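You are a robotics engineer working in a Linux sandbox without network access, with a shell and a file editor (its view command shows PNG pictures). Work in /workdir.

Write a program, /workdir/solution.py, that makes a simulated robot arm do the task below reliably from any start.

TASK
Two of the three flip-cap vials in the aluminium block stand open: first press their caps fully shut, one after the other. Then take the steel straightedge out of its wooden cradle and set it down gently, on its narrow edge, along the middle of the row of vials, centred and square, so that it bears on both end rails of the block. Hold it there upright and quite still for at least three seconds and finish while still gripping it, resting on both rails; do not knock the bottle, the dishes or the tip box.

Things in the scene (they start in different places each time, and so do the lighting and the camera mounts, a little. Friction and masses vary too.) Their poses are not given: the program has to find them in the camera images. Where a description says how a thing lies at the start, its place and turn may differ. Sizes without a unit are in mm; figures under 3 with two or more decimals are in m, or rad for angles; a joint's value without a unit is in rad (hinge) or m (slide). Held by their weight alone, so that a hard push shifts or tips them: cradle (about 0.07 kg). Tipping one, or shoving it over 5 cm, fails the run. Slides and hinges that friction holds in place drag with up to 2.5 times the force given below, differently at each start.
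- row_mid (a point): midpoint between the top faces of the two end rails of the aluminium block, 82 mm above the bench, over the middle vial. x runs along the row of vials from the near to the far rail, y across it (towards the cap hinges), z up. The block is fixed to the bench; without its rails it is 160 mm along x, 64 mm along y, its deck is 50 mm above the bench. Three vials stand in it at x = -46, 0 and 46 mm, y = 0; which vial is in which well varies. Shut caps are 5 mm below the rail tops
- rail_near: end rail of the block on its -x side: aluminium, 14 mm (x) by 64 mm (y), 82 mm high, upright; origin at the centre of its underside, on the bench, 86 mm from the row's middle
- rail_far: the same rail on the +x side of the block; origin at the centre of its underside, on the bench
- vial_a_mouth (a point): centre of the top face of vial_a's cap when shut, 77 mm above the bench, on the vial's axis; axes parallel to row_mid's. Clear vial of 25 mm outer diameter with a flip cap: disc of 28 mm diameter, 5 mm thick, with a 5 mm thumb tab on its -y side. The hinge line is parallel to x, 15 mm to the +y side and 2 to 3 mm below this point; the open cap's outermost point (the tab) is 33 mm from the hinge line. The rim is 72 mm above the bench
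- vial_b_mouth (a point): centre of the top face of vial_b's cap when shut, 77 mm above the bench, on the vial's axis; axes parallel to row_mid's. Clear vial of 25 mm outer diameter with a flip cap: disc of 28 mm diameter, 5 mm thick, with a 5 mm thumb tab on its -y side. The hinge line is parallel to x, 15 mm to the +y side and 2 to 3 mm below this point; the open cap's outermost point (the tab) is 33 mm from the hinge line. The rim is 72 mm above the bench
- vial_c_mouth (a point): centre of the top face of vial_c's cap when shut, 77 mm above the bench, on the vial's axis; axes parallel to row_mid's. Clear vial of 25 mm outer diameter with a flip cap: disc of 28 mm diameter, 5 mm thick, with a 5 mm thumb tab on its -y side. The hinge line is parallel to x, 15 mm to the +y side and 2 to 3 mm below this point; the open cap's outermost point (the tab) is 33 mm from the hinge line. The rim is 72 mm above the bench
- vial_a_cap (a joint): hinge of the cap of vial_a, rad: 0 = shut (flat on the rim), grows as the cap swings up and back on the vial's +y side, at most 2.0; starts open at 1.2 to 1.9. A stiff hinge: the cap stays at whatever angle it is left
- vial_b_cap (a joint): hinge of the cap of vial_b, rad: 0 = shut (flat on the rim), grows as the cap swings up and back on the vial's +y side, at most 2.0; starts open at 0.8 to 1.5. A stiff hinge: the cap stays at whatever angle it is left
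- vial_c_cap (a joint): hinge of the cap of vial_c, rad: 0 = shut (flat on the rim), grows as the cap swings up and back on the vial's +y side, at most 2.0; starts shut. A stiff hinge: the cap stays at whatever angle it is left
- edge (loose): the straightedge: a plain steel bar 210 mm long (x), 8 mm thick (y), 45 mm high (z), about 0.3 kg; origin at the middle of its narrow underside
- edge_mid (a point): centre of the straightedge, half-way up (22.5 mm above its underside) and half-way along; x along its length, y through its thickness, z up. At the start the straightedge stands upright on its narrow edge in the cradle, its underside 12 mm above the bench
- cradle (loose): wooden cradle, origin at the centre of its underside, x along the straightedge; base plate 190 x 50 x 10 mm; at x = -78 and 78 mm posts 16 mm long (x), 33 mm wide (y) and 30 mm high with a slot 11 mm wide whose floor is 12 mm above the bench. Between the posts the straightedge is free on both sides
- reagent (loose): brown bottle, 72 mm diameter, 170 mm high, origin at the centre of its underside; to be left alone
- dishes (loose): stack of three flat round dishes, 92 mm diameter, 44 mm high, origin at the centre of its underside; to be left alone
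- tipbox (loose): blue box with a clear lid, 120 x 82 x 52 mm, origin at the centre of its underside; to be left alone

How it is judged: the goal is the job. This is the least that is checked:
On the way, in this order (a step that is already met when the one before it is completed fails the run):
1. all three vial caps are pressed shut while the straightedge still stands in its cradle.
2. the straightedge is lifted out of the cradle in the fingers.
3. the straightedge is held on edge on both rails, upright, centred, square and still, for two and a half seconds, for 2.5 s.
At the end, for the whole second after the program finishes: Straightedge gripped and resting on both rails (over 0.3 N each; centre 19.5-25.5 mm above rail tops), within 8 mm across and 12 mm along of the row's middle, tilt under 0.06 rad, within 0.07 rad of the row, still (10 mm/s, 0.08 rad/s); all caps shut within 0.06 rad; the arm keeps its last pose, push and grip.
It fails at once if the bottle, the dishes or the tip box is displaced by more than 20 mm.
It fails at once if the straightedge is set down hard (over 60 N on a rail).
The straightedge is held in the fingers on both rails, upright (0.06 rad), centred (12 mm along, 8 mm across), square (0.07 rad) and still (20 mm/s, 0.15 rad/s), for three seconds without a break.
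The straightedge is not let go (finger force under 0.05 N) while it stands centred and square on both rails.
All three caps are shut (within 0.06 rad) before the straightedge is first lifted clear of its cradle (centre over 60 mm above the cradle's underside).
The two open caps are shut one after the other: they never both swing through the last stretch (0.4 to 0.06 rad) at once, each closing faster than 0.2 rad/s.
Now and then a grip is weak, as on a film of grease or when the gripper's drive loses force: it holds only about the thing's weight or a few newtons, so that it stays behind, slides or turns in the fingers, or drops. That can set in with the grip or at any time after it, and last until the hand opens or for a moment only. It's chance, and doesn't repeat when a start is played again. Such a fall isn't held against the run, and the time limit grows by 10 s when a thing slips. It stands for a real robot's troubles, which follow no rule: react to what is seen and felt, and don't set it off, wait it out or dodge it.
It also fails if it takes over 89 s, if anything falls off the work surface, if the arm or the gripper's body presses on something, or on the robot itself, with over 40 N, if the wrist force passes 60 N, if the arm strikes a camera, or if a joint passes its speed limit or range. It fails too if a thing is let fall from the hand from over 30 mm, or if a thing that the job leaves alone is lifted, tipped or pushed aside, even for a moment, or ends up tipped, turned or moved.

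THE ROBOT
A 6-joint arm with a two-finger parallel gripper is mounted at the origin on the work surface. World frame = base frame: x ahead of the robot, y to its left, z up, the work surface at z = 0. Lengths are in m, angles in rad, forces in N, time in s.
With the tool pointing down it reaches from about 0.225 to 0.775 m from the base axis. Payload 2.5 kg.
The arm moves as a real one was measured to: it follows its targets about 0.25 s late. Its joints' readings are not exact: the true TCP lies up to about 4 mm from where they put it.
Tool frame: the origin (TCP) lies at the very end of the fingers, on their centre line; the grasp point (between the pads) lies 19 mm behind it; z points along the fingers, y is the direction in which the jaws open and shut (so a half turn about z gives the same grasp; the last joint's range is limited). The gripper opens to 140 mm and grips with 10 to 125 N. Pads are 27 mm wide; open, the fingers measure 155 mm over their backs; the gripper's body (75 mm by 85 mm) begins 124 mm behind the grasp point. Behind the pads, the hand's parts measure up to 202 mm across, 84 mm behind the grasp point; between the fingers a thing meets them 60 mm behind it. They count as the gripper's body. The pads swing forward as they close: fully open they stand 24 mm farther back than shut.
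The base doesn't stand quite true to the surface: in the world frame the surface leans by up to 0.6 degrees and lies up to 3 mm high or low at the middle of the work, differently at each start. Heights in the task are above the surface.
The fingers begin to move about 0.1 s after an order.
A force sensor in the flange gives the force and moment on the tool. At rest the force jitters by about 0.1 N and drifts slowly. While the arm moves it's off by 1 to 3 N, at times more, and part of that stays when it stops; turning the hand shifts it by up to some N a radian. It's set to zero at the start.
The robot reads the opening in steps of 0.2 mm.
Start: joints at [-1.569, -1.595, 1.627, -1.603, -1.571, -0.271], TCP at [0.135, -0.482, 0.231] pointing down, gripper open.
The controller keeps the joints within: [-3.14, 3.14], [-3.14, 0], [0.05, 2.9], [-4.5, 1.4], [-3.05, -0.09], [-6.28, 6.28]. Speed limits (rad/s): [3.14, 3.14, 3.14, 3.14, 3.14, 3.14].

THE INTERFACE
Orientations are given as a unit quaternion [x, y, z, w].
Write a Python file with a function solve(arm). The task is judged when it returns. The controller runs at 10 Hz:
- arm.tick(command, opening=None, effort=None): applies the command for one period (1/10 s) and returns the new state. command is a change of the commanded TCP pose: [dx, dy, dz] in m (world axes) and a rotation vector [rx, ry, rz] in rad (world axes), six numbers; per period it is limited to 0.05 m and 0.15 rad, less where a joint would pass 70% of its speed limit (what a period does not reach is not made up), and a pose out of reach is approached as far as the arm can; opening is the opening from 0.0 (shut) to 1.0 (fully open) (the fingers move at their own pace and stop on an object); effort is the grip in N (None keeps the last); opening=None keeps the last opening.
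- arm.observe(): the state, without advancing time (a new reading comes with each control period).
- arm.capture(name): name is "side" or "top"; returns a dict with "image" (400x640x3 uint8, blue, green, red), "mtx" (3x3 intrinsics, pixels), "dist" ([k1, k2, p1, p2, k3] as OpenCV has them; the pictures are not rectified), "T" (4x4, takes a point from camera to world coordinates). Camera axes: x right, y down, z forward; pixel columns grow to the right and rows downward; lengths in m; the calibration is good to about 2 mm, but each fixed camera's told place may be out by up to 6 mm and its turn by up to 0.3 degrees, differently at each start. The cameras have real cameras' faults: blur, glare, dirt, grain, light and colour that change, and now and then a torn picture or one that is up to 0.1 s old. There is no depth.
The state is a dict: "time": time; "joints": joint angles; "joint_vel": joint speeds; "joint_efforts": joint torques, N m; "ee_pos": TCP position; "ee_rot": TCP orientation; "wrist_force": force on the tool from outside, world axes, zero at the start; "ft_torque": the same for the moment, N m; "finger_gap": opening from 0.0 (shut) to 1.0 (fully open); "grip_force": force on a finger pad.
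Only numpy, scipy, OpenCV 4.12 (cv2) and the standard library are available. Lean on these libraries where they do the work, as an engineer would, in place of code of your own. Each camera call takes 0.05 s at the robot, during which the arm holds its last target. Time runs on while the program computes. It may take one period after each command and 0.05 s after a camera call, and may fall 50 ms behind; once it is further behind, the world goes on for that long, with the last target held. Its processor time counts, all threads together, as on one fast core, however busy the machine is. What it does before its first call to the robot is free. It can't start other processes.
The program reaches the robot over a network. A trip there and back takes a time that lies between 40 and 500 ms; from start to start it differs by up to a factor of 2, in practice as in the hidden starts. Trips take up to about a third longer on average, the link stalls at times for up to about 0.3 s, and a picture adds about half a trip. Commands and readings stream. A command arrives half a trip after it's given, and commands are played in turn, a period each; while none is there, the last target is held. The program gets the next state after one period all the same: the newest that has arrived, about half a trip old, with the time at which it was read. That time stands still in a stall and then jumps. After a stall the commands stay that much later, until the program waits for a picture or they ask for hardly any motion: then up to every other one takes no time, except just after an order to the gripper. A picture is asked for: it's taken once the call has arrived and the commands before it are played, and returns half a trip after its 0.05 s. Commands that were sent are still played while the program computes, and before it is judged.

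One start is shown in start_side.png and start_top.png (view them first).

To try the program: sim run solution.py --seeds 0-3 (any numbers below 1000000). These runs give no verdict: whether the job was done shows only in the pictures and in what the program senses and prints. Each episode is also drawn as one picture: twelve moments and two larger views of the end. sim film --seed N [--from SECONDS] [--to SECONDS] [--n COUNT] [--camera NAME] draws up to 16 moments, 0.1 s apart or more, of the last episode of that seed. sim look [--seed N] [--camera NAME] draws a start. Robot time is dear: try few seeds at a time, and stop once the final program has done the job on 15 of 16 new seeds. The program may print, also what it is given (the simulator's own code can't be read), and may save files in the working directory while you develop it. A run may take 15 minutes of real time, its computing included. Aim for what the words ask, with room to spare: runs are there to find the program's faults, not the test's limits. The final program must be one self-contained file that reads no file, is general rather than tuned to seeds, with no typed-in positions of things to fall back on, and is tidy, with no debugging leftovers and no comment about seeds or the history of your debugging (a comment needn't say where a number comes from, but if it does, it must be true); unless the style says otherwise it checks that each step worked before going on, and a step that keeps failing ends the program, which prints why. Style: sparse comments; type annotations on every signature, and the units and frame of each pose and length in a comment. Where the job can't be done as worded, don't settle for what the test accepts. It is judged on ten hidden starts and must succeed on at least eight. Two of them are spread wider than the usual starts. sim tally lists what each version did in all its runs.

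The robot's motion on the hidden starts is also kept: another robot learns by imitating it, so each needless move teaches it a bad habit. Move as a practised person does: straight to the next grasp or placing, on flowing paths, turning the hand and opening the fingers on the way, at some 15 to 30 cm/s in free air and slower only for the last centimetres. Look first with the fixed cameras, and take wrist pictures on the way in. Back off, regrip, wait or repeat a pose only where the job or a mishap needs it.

View /workdir/start_side.png

View /workdir/start_top.png

```bash
cd /workdir; ls -la; sim --help; sim run --help; sim look --help; sim film --help; nproc; python3 -c "import cv2, scipy; print(cv2.__version__, scipy.__version__)"
```

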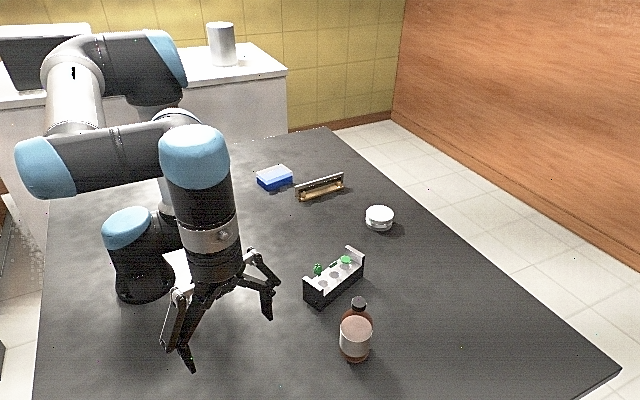

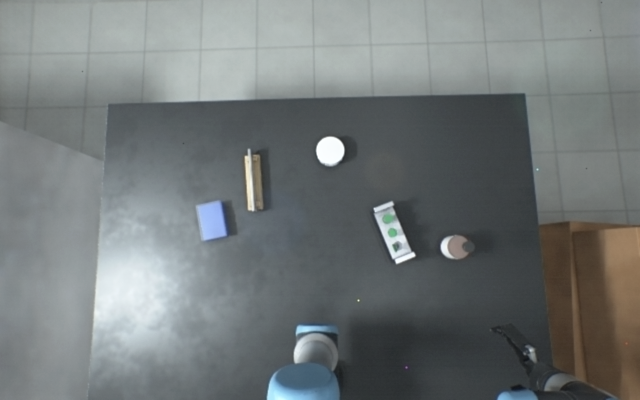

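```text
total 724
drwxr-xr-x  3 agent agent   4096 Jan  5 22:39 .
drwxr-xr-x 23 root  root    4096 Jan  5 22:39 ..
drwxr-xr-x  2 agent agent   4096 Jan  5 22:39 pics
-rw-r--r--  1 agent agent 482945 Jan  1  1970 start_side.png
-rw-r--r--  1 agent agent 243181 Jan  1  1970 start_top.png
usage: sim [-h] {run,look,film,tally} ...

positional arguments:
  {run,look,film,tally}

options:
  -h, --help            show this help message and exit
usage: sim run [-h] [--seeds SEEDS] [--film] program

positional arguments:
  program

options:
  -h, --help     show this help message and exit
  --seeds SEEDS
  --film
usage: sim look [-h] [--seed SEED] [--camera CAMERA]

options:
  -h, --help       show this help message and exit
  --seed SEED
  --camera CAMERA
usage: sim film [-h] [--seed SEED] [--from START] [--to STOP] [--n N]
                [--camera CAMERA]

options:
  -h, --help       show this help message and exit
  --seed SEED
  --from START
  --to STOP
  --n N
  --camera CAMERA
4
4.12.0 1.16.1
```

```bash
cd /workdir; ls pics; sim tally; mkdir -p data; cat > grab.py <<'E'
import numpy as np, pickle, time, os
def solve(arm):
    s=arm.observe(); print(s)
    out={'side':[],'top':[]}
    for i in range(3):
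        for n in ('top','side'):
            out[n].append(arm.capture(n)); print(n,arm.observe()['time'])
    for n in out:
        c=out[n][0]; print(n,c['mtx'],c['dist'],c['T'])
    key=int(abs(out['top'][0]['T'][0][3])*1e7)%100000
    print('key',key)
    pickle.dump(out,open(f'data/g{key}.pkl','wb'))
E
time sim run grab.py --seeds 0-1; ls data pics; sim look --seed 2
```

```text
no runs yet
seed 0: ran (2.6 s)
  peaks (forces smoothed over 0.04 s; joint_speed as a share of its limit): {'wrist_N': 0.02, 'joint_speed': 0.0}
  printed:
    {'time': 0.0, 'joints': array([-1.569312, -1.5945  ,  1.627224, -1.6035  , -1.5708  , -0.271332]), 'joint_vel': array([ 0.00061946, -0.00035657, -0.00193416,  0.00021948, -0.00199573,
            0.00013678]), 'joint_efforts': array([-4.69264094e-02, -2.21825900e+01, -2.37136879e+01, -2.69168041e+00,
           -9.41410230e-03,  1.73186056e-02]), 'ee_pos': array([ 0.1347136 , -0.48151059,  0.23118706]), 'ee_rot': array([ 7.96694631e-01, -6.04382053e-01, -7.61614918e-06, -6.97581739e-06]), 'wrist_force': array([0., 0., 0.]), 'ft_torque': array([-4.88220522e-05, -6.86941872e-04,  4.15538282e-04]), 'grip_force': 0.0, 'finger_gap': 1.0003214285714286}
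    top 0.1583
    side 0.3917
    top 0.5833
    side 0.8167
    top 1.0417
    side 1.2417
    side [[393.3   0.  324.5]
     [  0.  393.3 206.6]
     [  0.    0.    1. ]] [0.0516 0.     0.     0.     0.    ] [[ 0.87894948 -0.2973695   0.37285277  0.08119137]
     [-0.476679   -0.52319194  0.70643282 -0.92379397]
     [-0.01499801 -0.79864984 -0.60160908  0.84223667]
     [ 0.          0.          0.          1.        ]]
    top [[365.28888889   0.         319.5       ]
     [  0.         365.28888889 199.5       ]
     [  0.           0.           1.        ]] [-0.05  0.06  0.    0.    0.  ] [[ 0.01100961 -0.99086058  0.13443997  0.39905126]
     [-0.99992418 -0.01016779  0.00694664 -0.03098846]
     [-0.00551619 -0.13450626 -0.99089739  1.22437887]
     [ 0.          0.          0.          1.        ]]
    key 90512
seed 1: ran (2.67 s)
  peaks (forces smoothed over 0.04 s; joint_speed as a share of its limit): {'wrist_N': 0.04, 'joint_speed': 0.0}
  printed:
    {'time': 0.0, 'joints': array([-1.5693  , -1.594488,  1.6272  , -1.603512, -1.5708  , -0.271296]), 'joint_vel': array([-5.19354890e-04,  2.18341630e-05, -2.15670369e-03,  8.41612661e-04,
            7.73965194e-04,  8.18453207e-04]), 'joint_efforts': array([  0.24569976, -22.50252255, -23.67649112,  -2.67353663,
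             0.05370926,   0.04013861]), 'ee_pos': array([ 0.1347194 , -0.48152248,  0.23119428]), 'ee_rot': array([ 7.96687378e-01, -6.04391613e-01, -3.49320113e-07,  2.57375083e-06]), 'wrist_force': array([0., 0., 0.]), 'ft_torque': array([0.00796205, 0.00530773, 0.00300019]), 'grip_force': 0.0, 'finger_gap': 1.0003214285714286}
    top 0.1667
    side 0.4
    top 0.6333
    side 0.8667
    top 1.0833
    side 1.3083
    side [[393.3   0.  324.5]
     [  0.  393.3 206.6]
     [  0.    0.    1. ]] [0.0516 0.     0.     0.     0.    ] [[ 0.89521258 -0.27842595  0.34795607  0.1044981 ]
     [-0.44544049 -0.5357364   0.71733484 -0.92119644]
     [-0.01331191 -0.7971609  -0.60362016  0.84445406]
     [ 0.          0.          0.          1.        ]]
    top [[365.28888889   0.         319.5       ]
     [  0.         365.28888889 199.5       ]
     [  0.           0.           1.        ]] [-0.05  0.06  0.    0.    0.  ] [[ 0.01444198 -0.99130863  0.1307617   0.40816645]
     [-0.99954287 -0.01778677 -0.02444752 -0.00283852]
     [ 0.02656087 -0.13034886 -0.99111235  1.20473853]
     [ 0.          0.          0.          1.        ]]
    key 81664
2 run
data:
g81664.pkl
g90512.pkl

pics:
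picture: /workdir/pics/look_1.png

real	0m7.270s
user	0m0.034s
sys	0m0.004s
```

```bash
cd /workdir; sed -i 's/; print(s)//; s/; print(n,arm.observe().*//; /c=out\[n\]/d; /for n in out:/d' grab.py; cat grab.py; sim run grab.py --seeds 2-11 | grep -E "seed|key" | paste - - | while read a s b c d e k; do mv data/g$k.pkl data/s${s%:}.pkl; done; mv data/g90512.pkl data/s0.pkl; mv data/g81664.pkl data/s1.pkl; ls data
cat > mont.py <<'E'
import pickle,cv2,numpy as np
for n in ('top','side'):
    ims=[pickle.load(open(f'data/s{i}.pkl','rb'))[n][0]['image'] for i in range(12)]
    cv2.imwrite(f'm_{n}.png',np.vstack([np.hstack(ims[i:i+3]) for i in range(0,12,3)]))
E
python3 mont.py
```

View /workdir/pics/look_1.png

View /workdir/m_top.png

View /workdir/m_side.png

```text
import numpy as np, pickle, time, os
def solve(arm):
    s=arm.observe()
    out={'side':[],'top':[]}
    for i in range(3):
        for n in ('top','side'):
            out[n].append(arm.capture(n))
    key=int(abs(out['top'][0]['T'][0][3])*1e7)%100000
    print('key',key)
    pickle.dump(out,open(f'data/g{key}.pkl','wb'))
s0.pkl
s1.pkl
s10.pkl
s11.pkl
s2.pkl
s3.pkl
s4.pkl
s5.pkl
s6.pkl
s7.pkl
s8.pkl
s9.pkl
```

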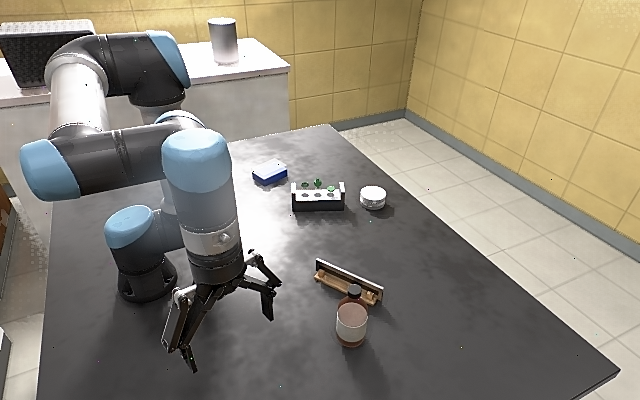

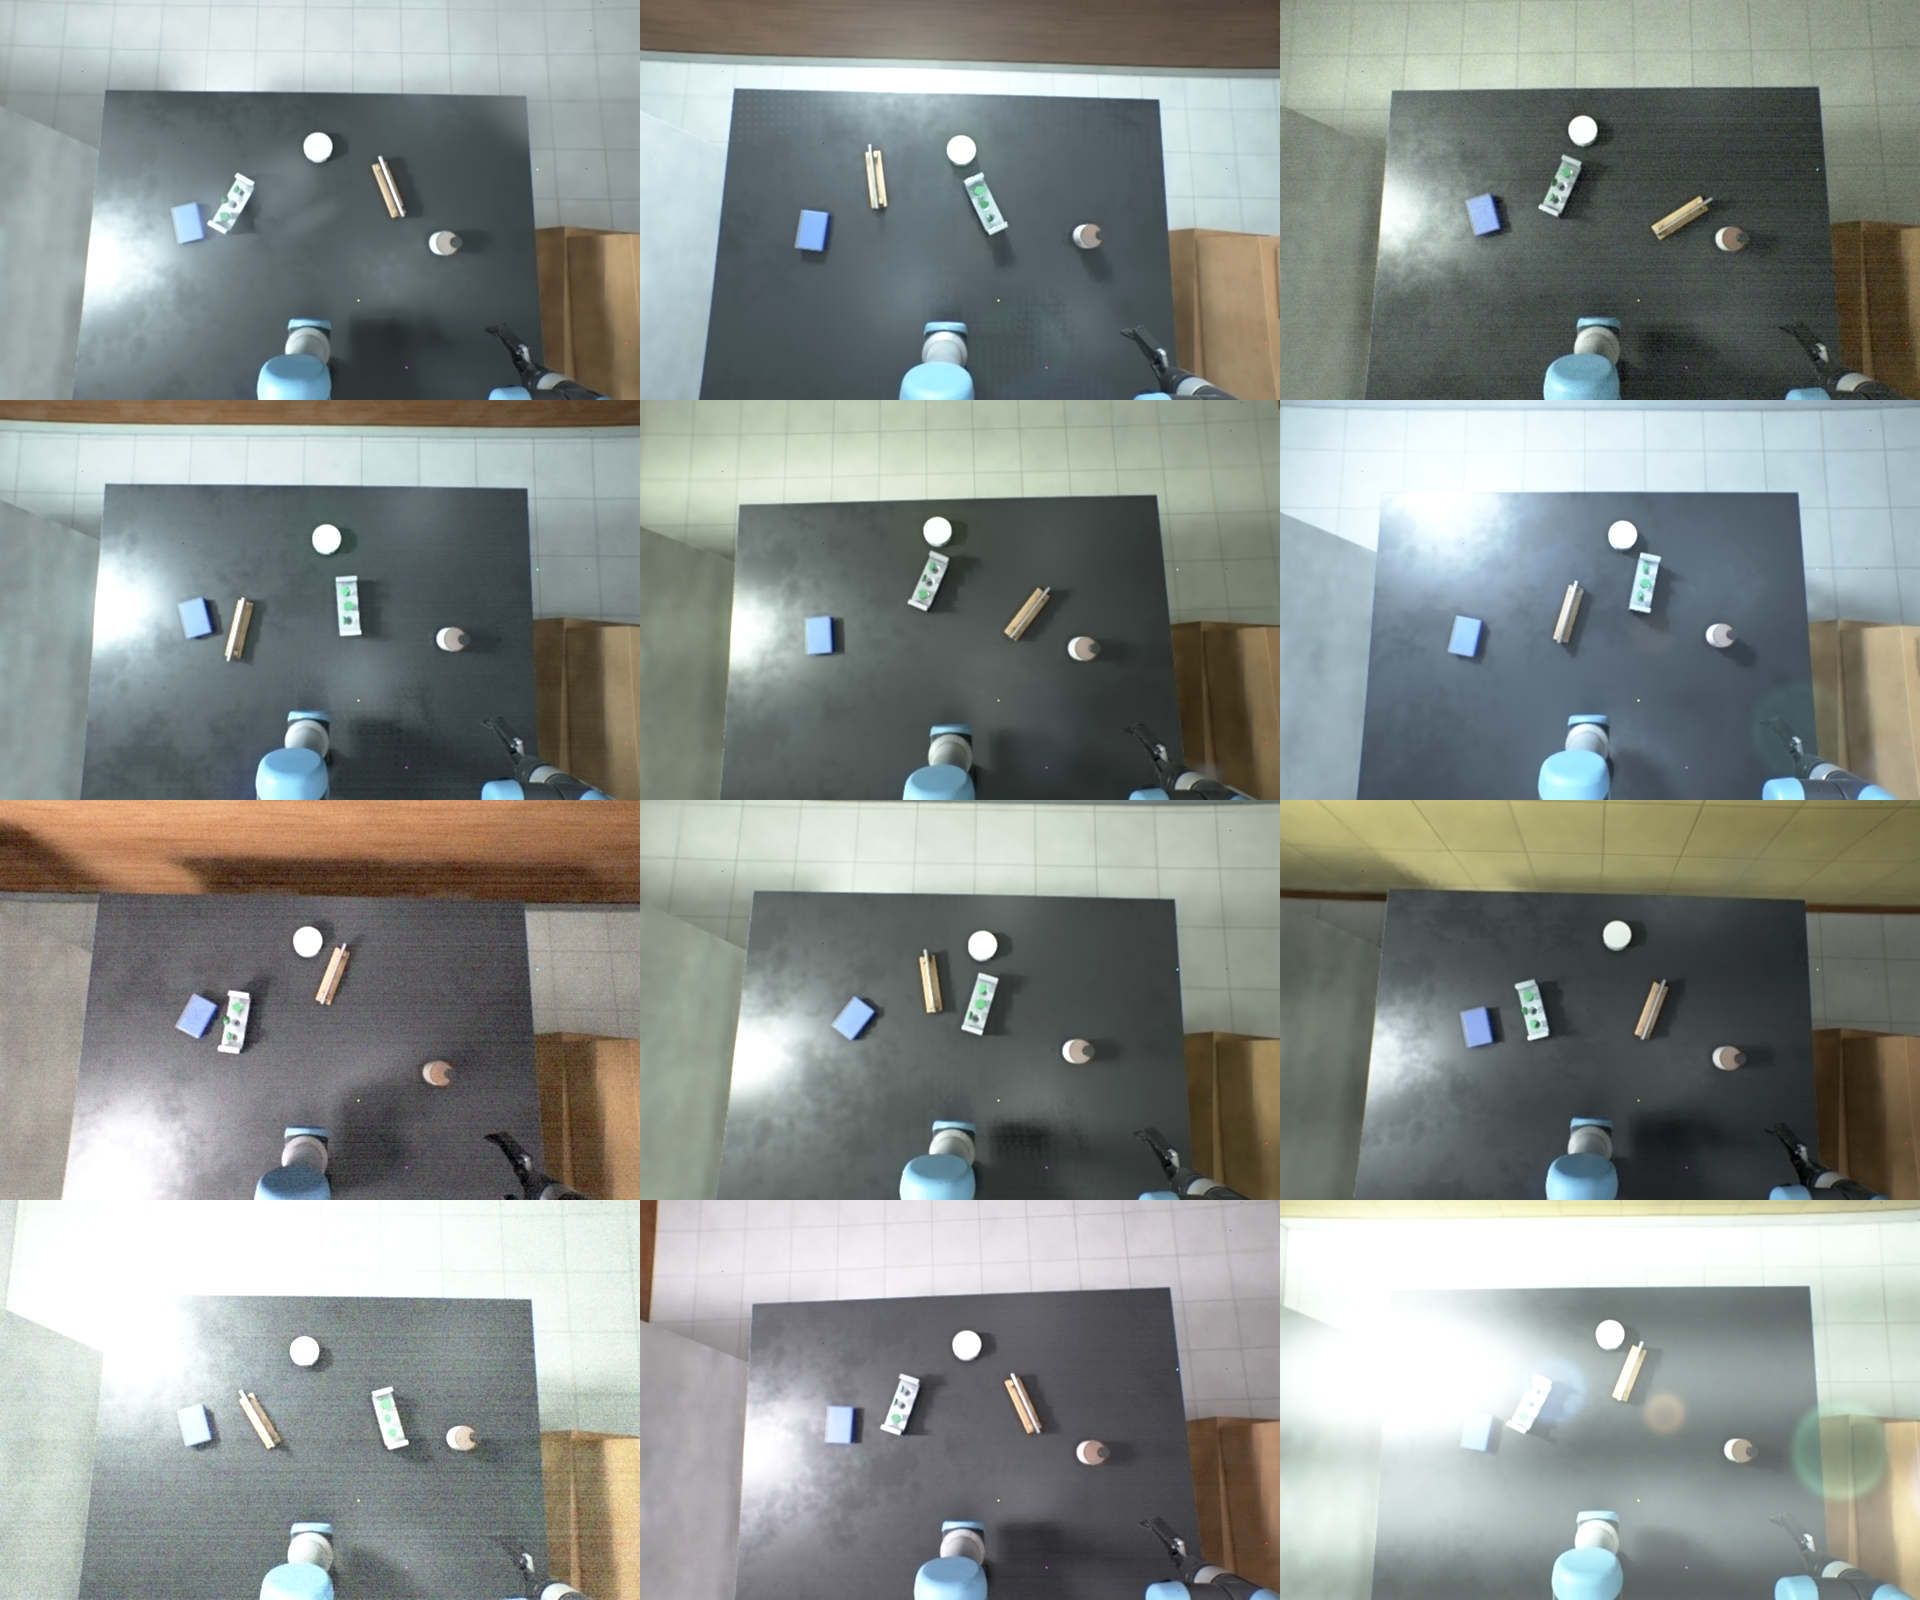

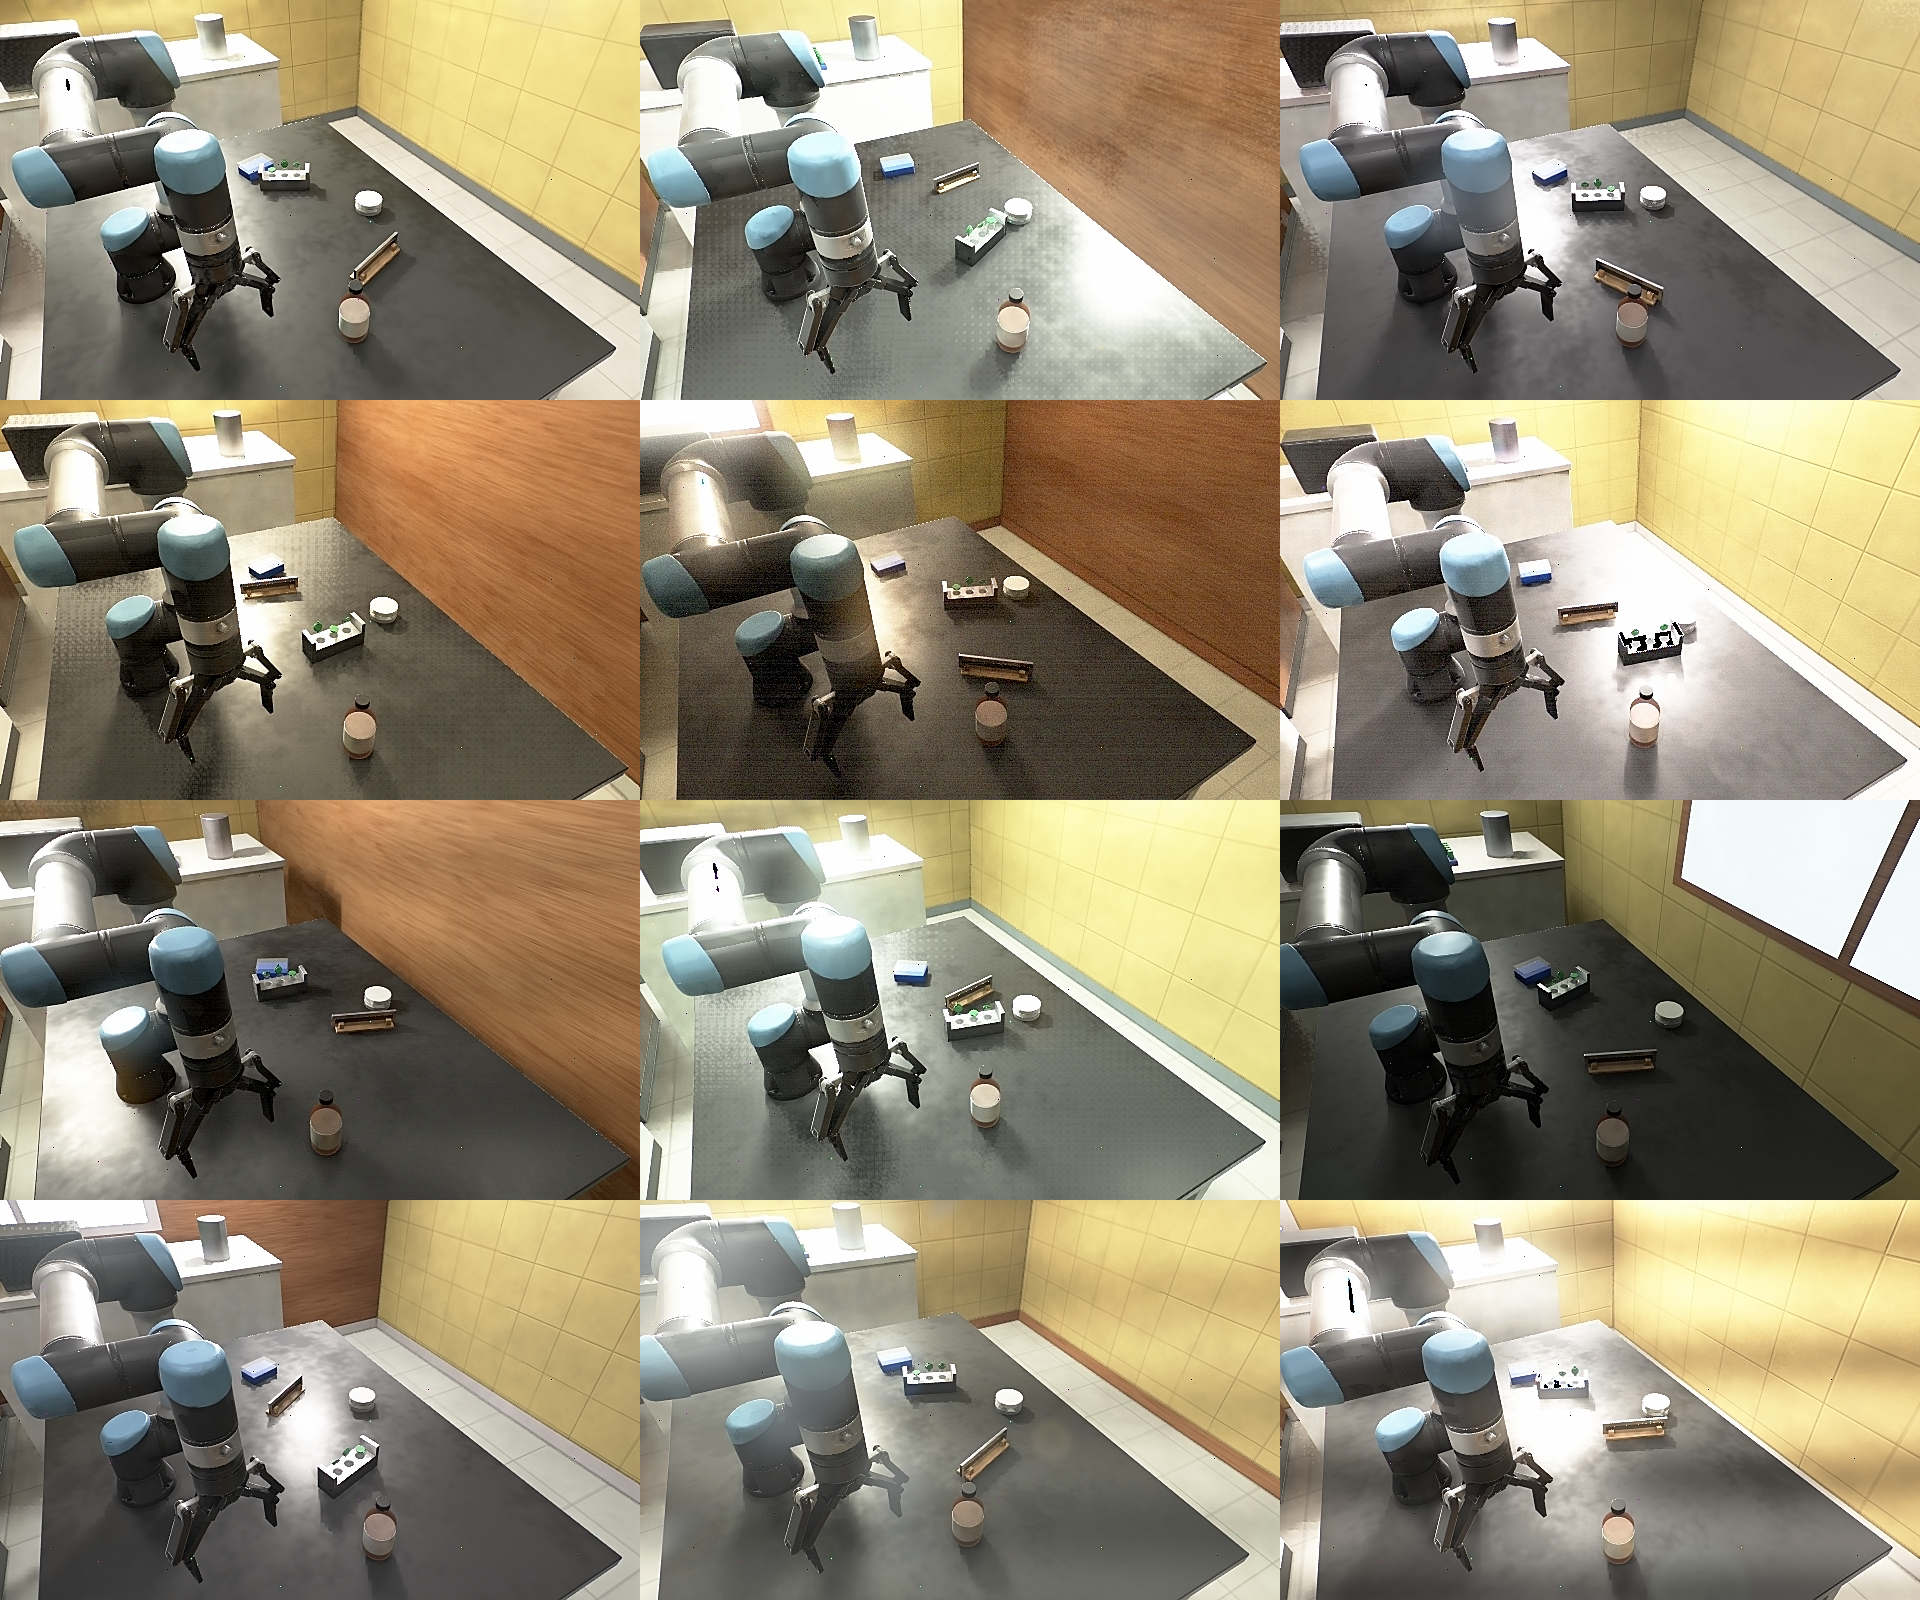

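```bash
cd /workdir; cat > mont.py <<'E'
import pickle,cv2,numpy as np
B=[(231,203),(346,203),(281,186),(348,205),(289,181),(365,183),(235,221),(340,203),(252,210),(390,218),(262,203),(250,203)]
C=[(389,187),(236,178),(402,217),(239,229),(387,214),(288,213),(333,174),(290,182),(372,210),(260,220),(383,203),(350,172)]
def bp(c,uv,z):
    n=cv2.undistortPoints(np.array([[uv]],float),c['mtx'],c['dist'])[0,0]; d=c['T'][:3,:3]@[*n,1]; o=c['T'][:3,3]; return o+d*(z-o[2])/d[2]
def pr(c,p):
    Ti=np.linalg.inv(c['T']); return cv2.projectPoints((Ti[:3,:3]@p+Ti[:3,3])[None],np.zeros(3),np.zeros(3),c['mtx'],c['dist'])[0][0,0]
for nm,L,z in(('b',B,.05),('c',C,.03)):
  t=[]
  for i in range(12):
    d=pickle.load(open(f'data/s{i}.pkl','rb')); p=bp(d['top'][0],L[i],z); print(nm,i,p.round(3))
    for n in('top','side'):
        im=np.mean([c['image'] for c in d[n]],0).astype(np.uint8)
        t.append(cv2.resize(cv2.getRectSubPix(im,(84,84),tuple(np.round(pr(d[n][0],p))+.5)),None,fx=4,fy=4,interpolation=cv2.INTER_CUBIC))
  cv2.imwrite(f'm_{nm}.png',np.vstack([np.hstack(t[i:i+6]) for i in range(0,24,6)]))
E
python3 mont.py
```

View /workdir/m_b.png

View /workdir/m_c.png

```text
b 0 [0.544 0.265 0.05 ]
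b 1 [ 0.551 -0.116  0.05 ]
b 2 [0.595 0.128 0.05 ]
b 3 [ 0.52 -0.12  0.05]
b 4 [0.636 0.066 0.05 ]
b 5 [ 0.605 -0.182  0.05 ]
b 6 [0.499 0.234 0.05 ]
b 7 [ 0.554 -0.07   0.05 ]
b 8 [0.519 0.2   0.05 ]
b 9 [ 0.518 -0.236  0.05 ]
b 10 [0.555 0.193 0.05 ]
b 11 [0.523 0.22  0.05 ]
c 0 [ 0.605 -0.253  0.03 ]
c 1 [0.629 0.241 0.03 ]
c 2 [ 0.496 -0.261  0.03 ]
c 3 [0.437 0.237 0.03 ]
c 4 [ 0.52  -0.254  0.03 ]
c 5 [0.509 0.073 0.03 ]
c 6 [ 0.662 -0.075  0.03 ]
c 7 [0.623 0.096 0.03 ]
c 8 [ 0.53  -0.195  0.03 ]
c 9 [0.507 0.185 0.03 ]
c 10 [ 0.544 -0.203  0.03 ]
c 11 [ 0.628 -0.109  0.03 ]
```

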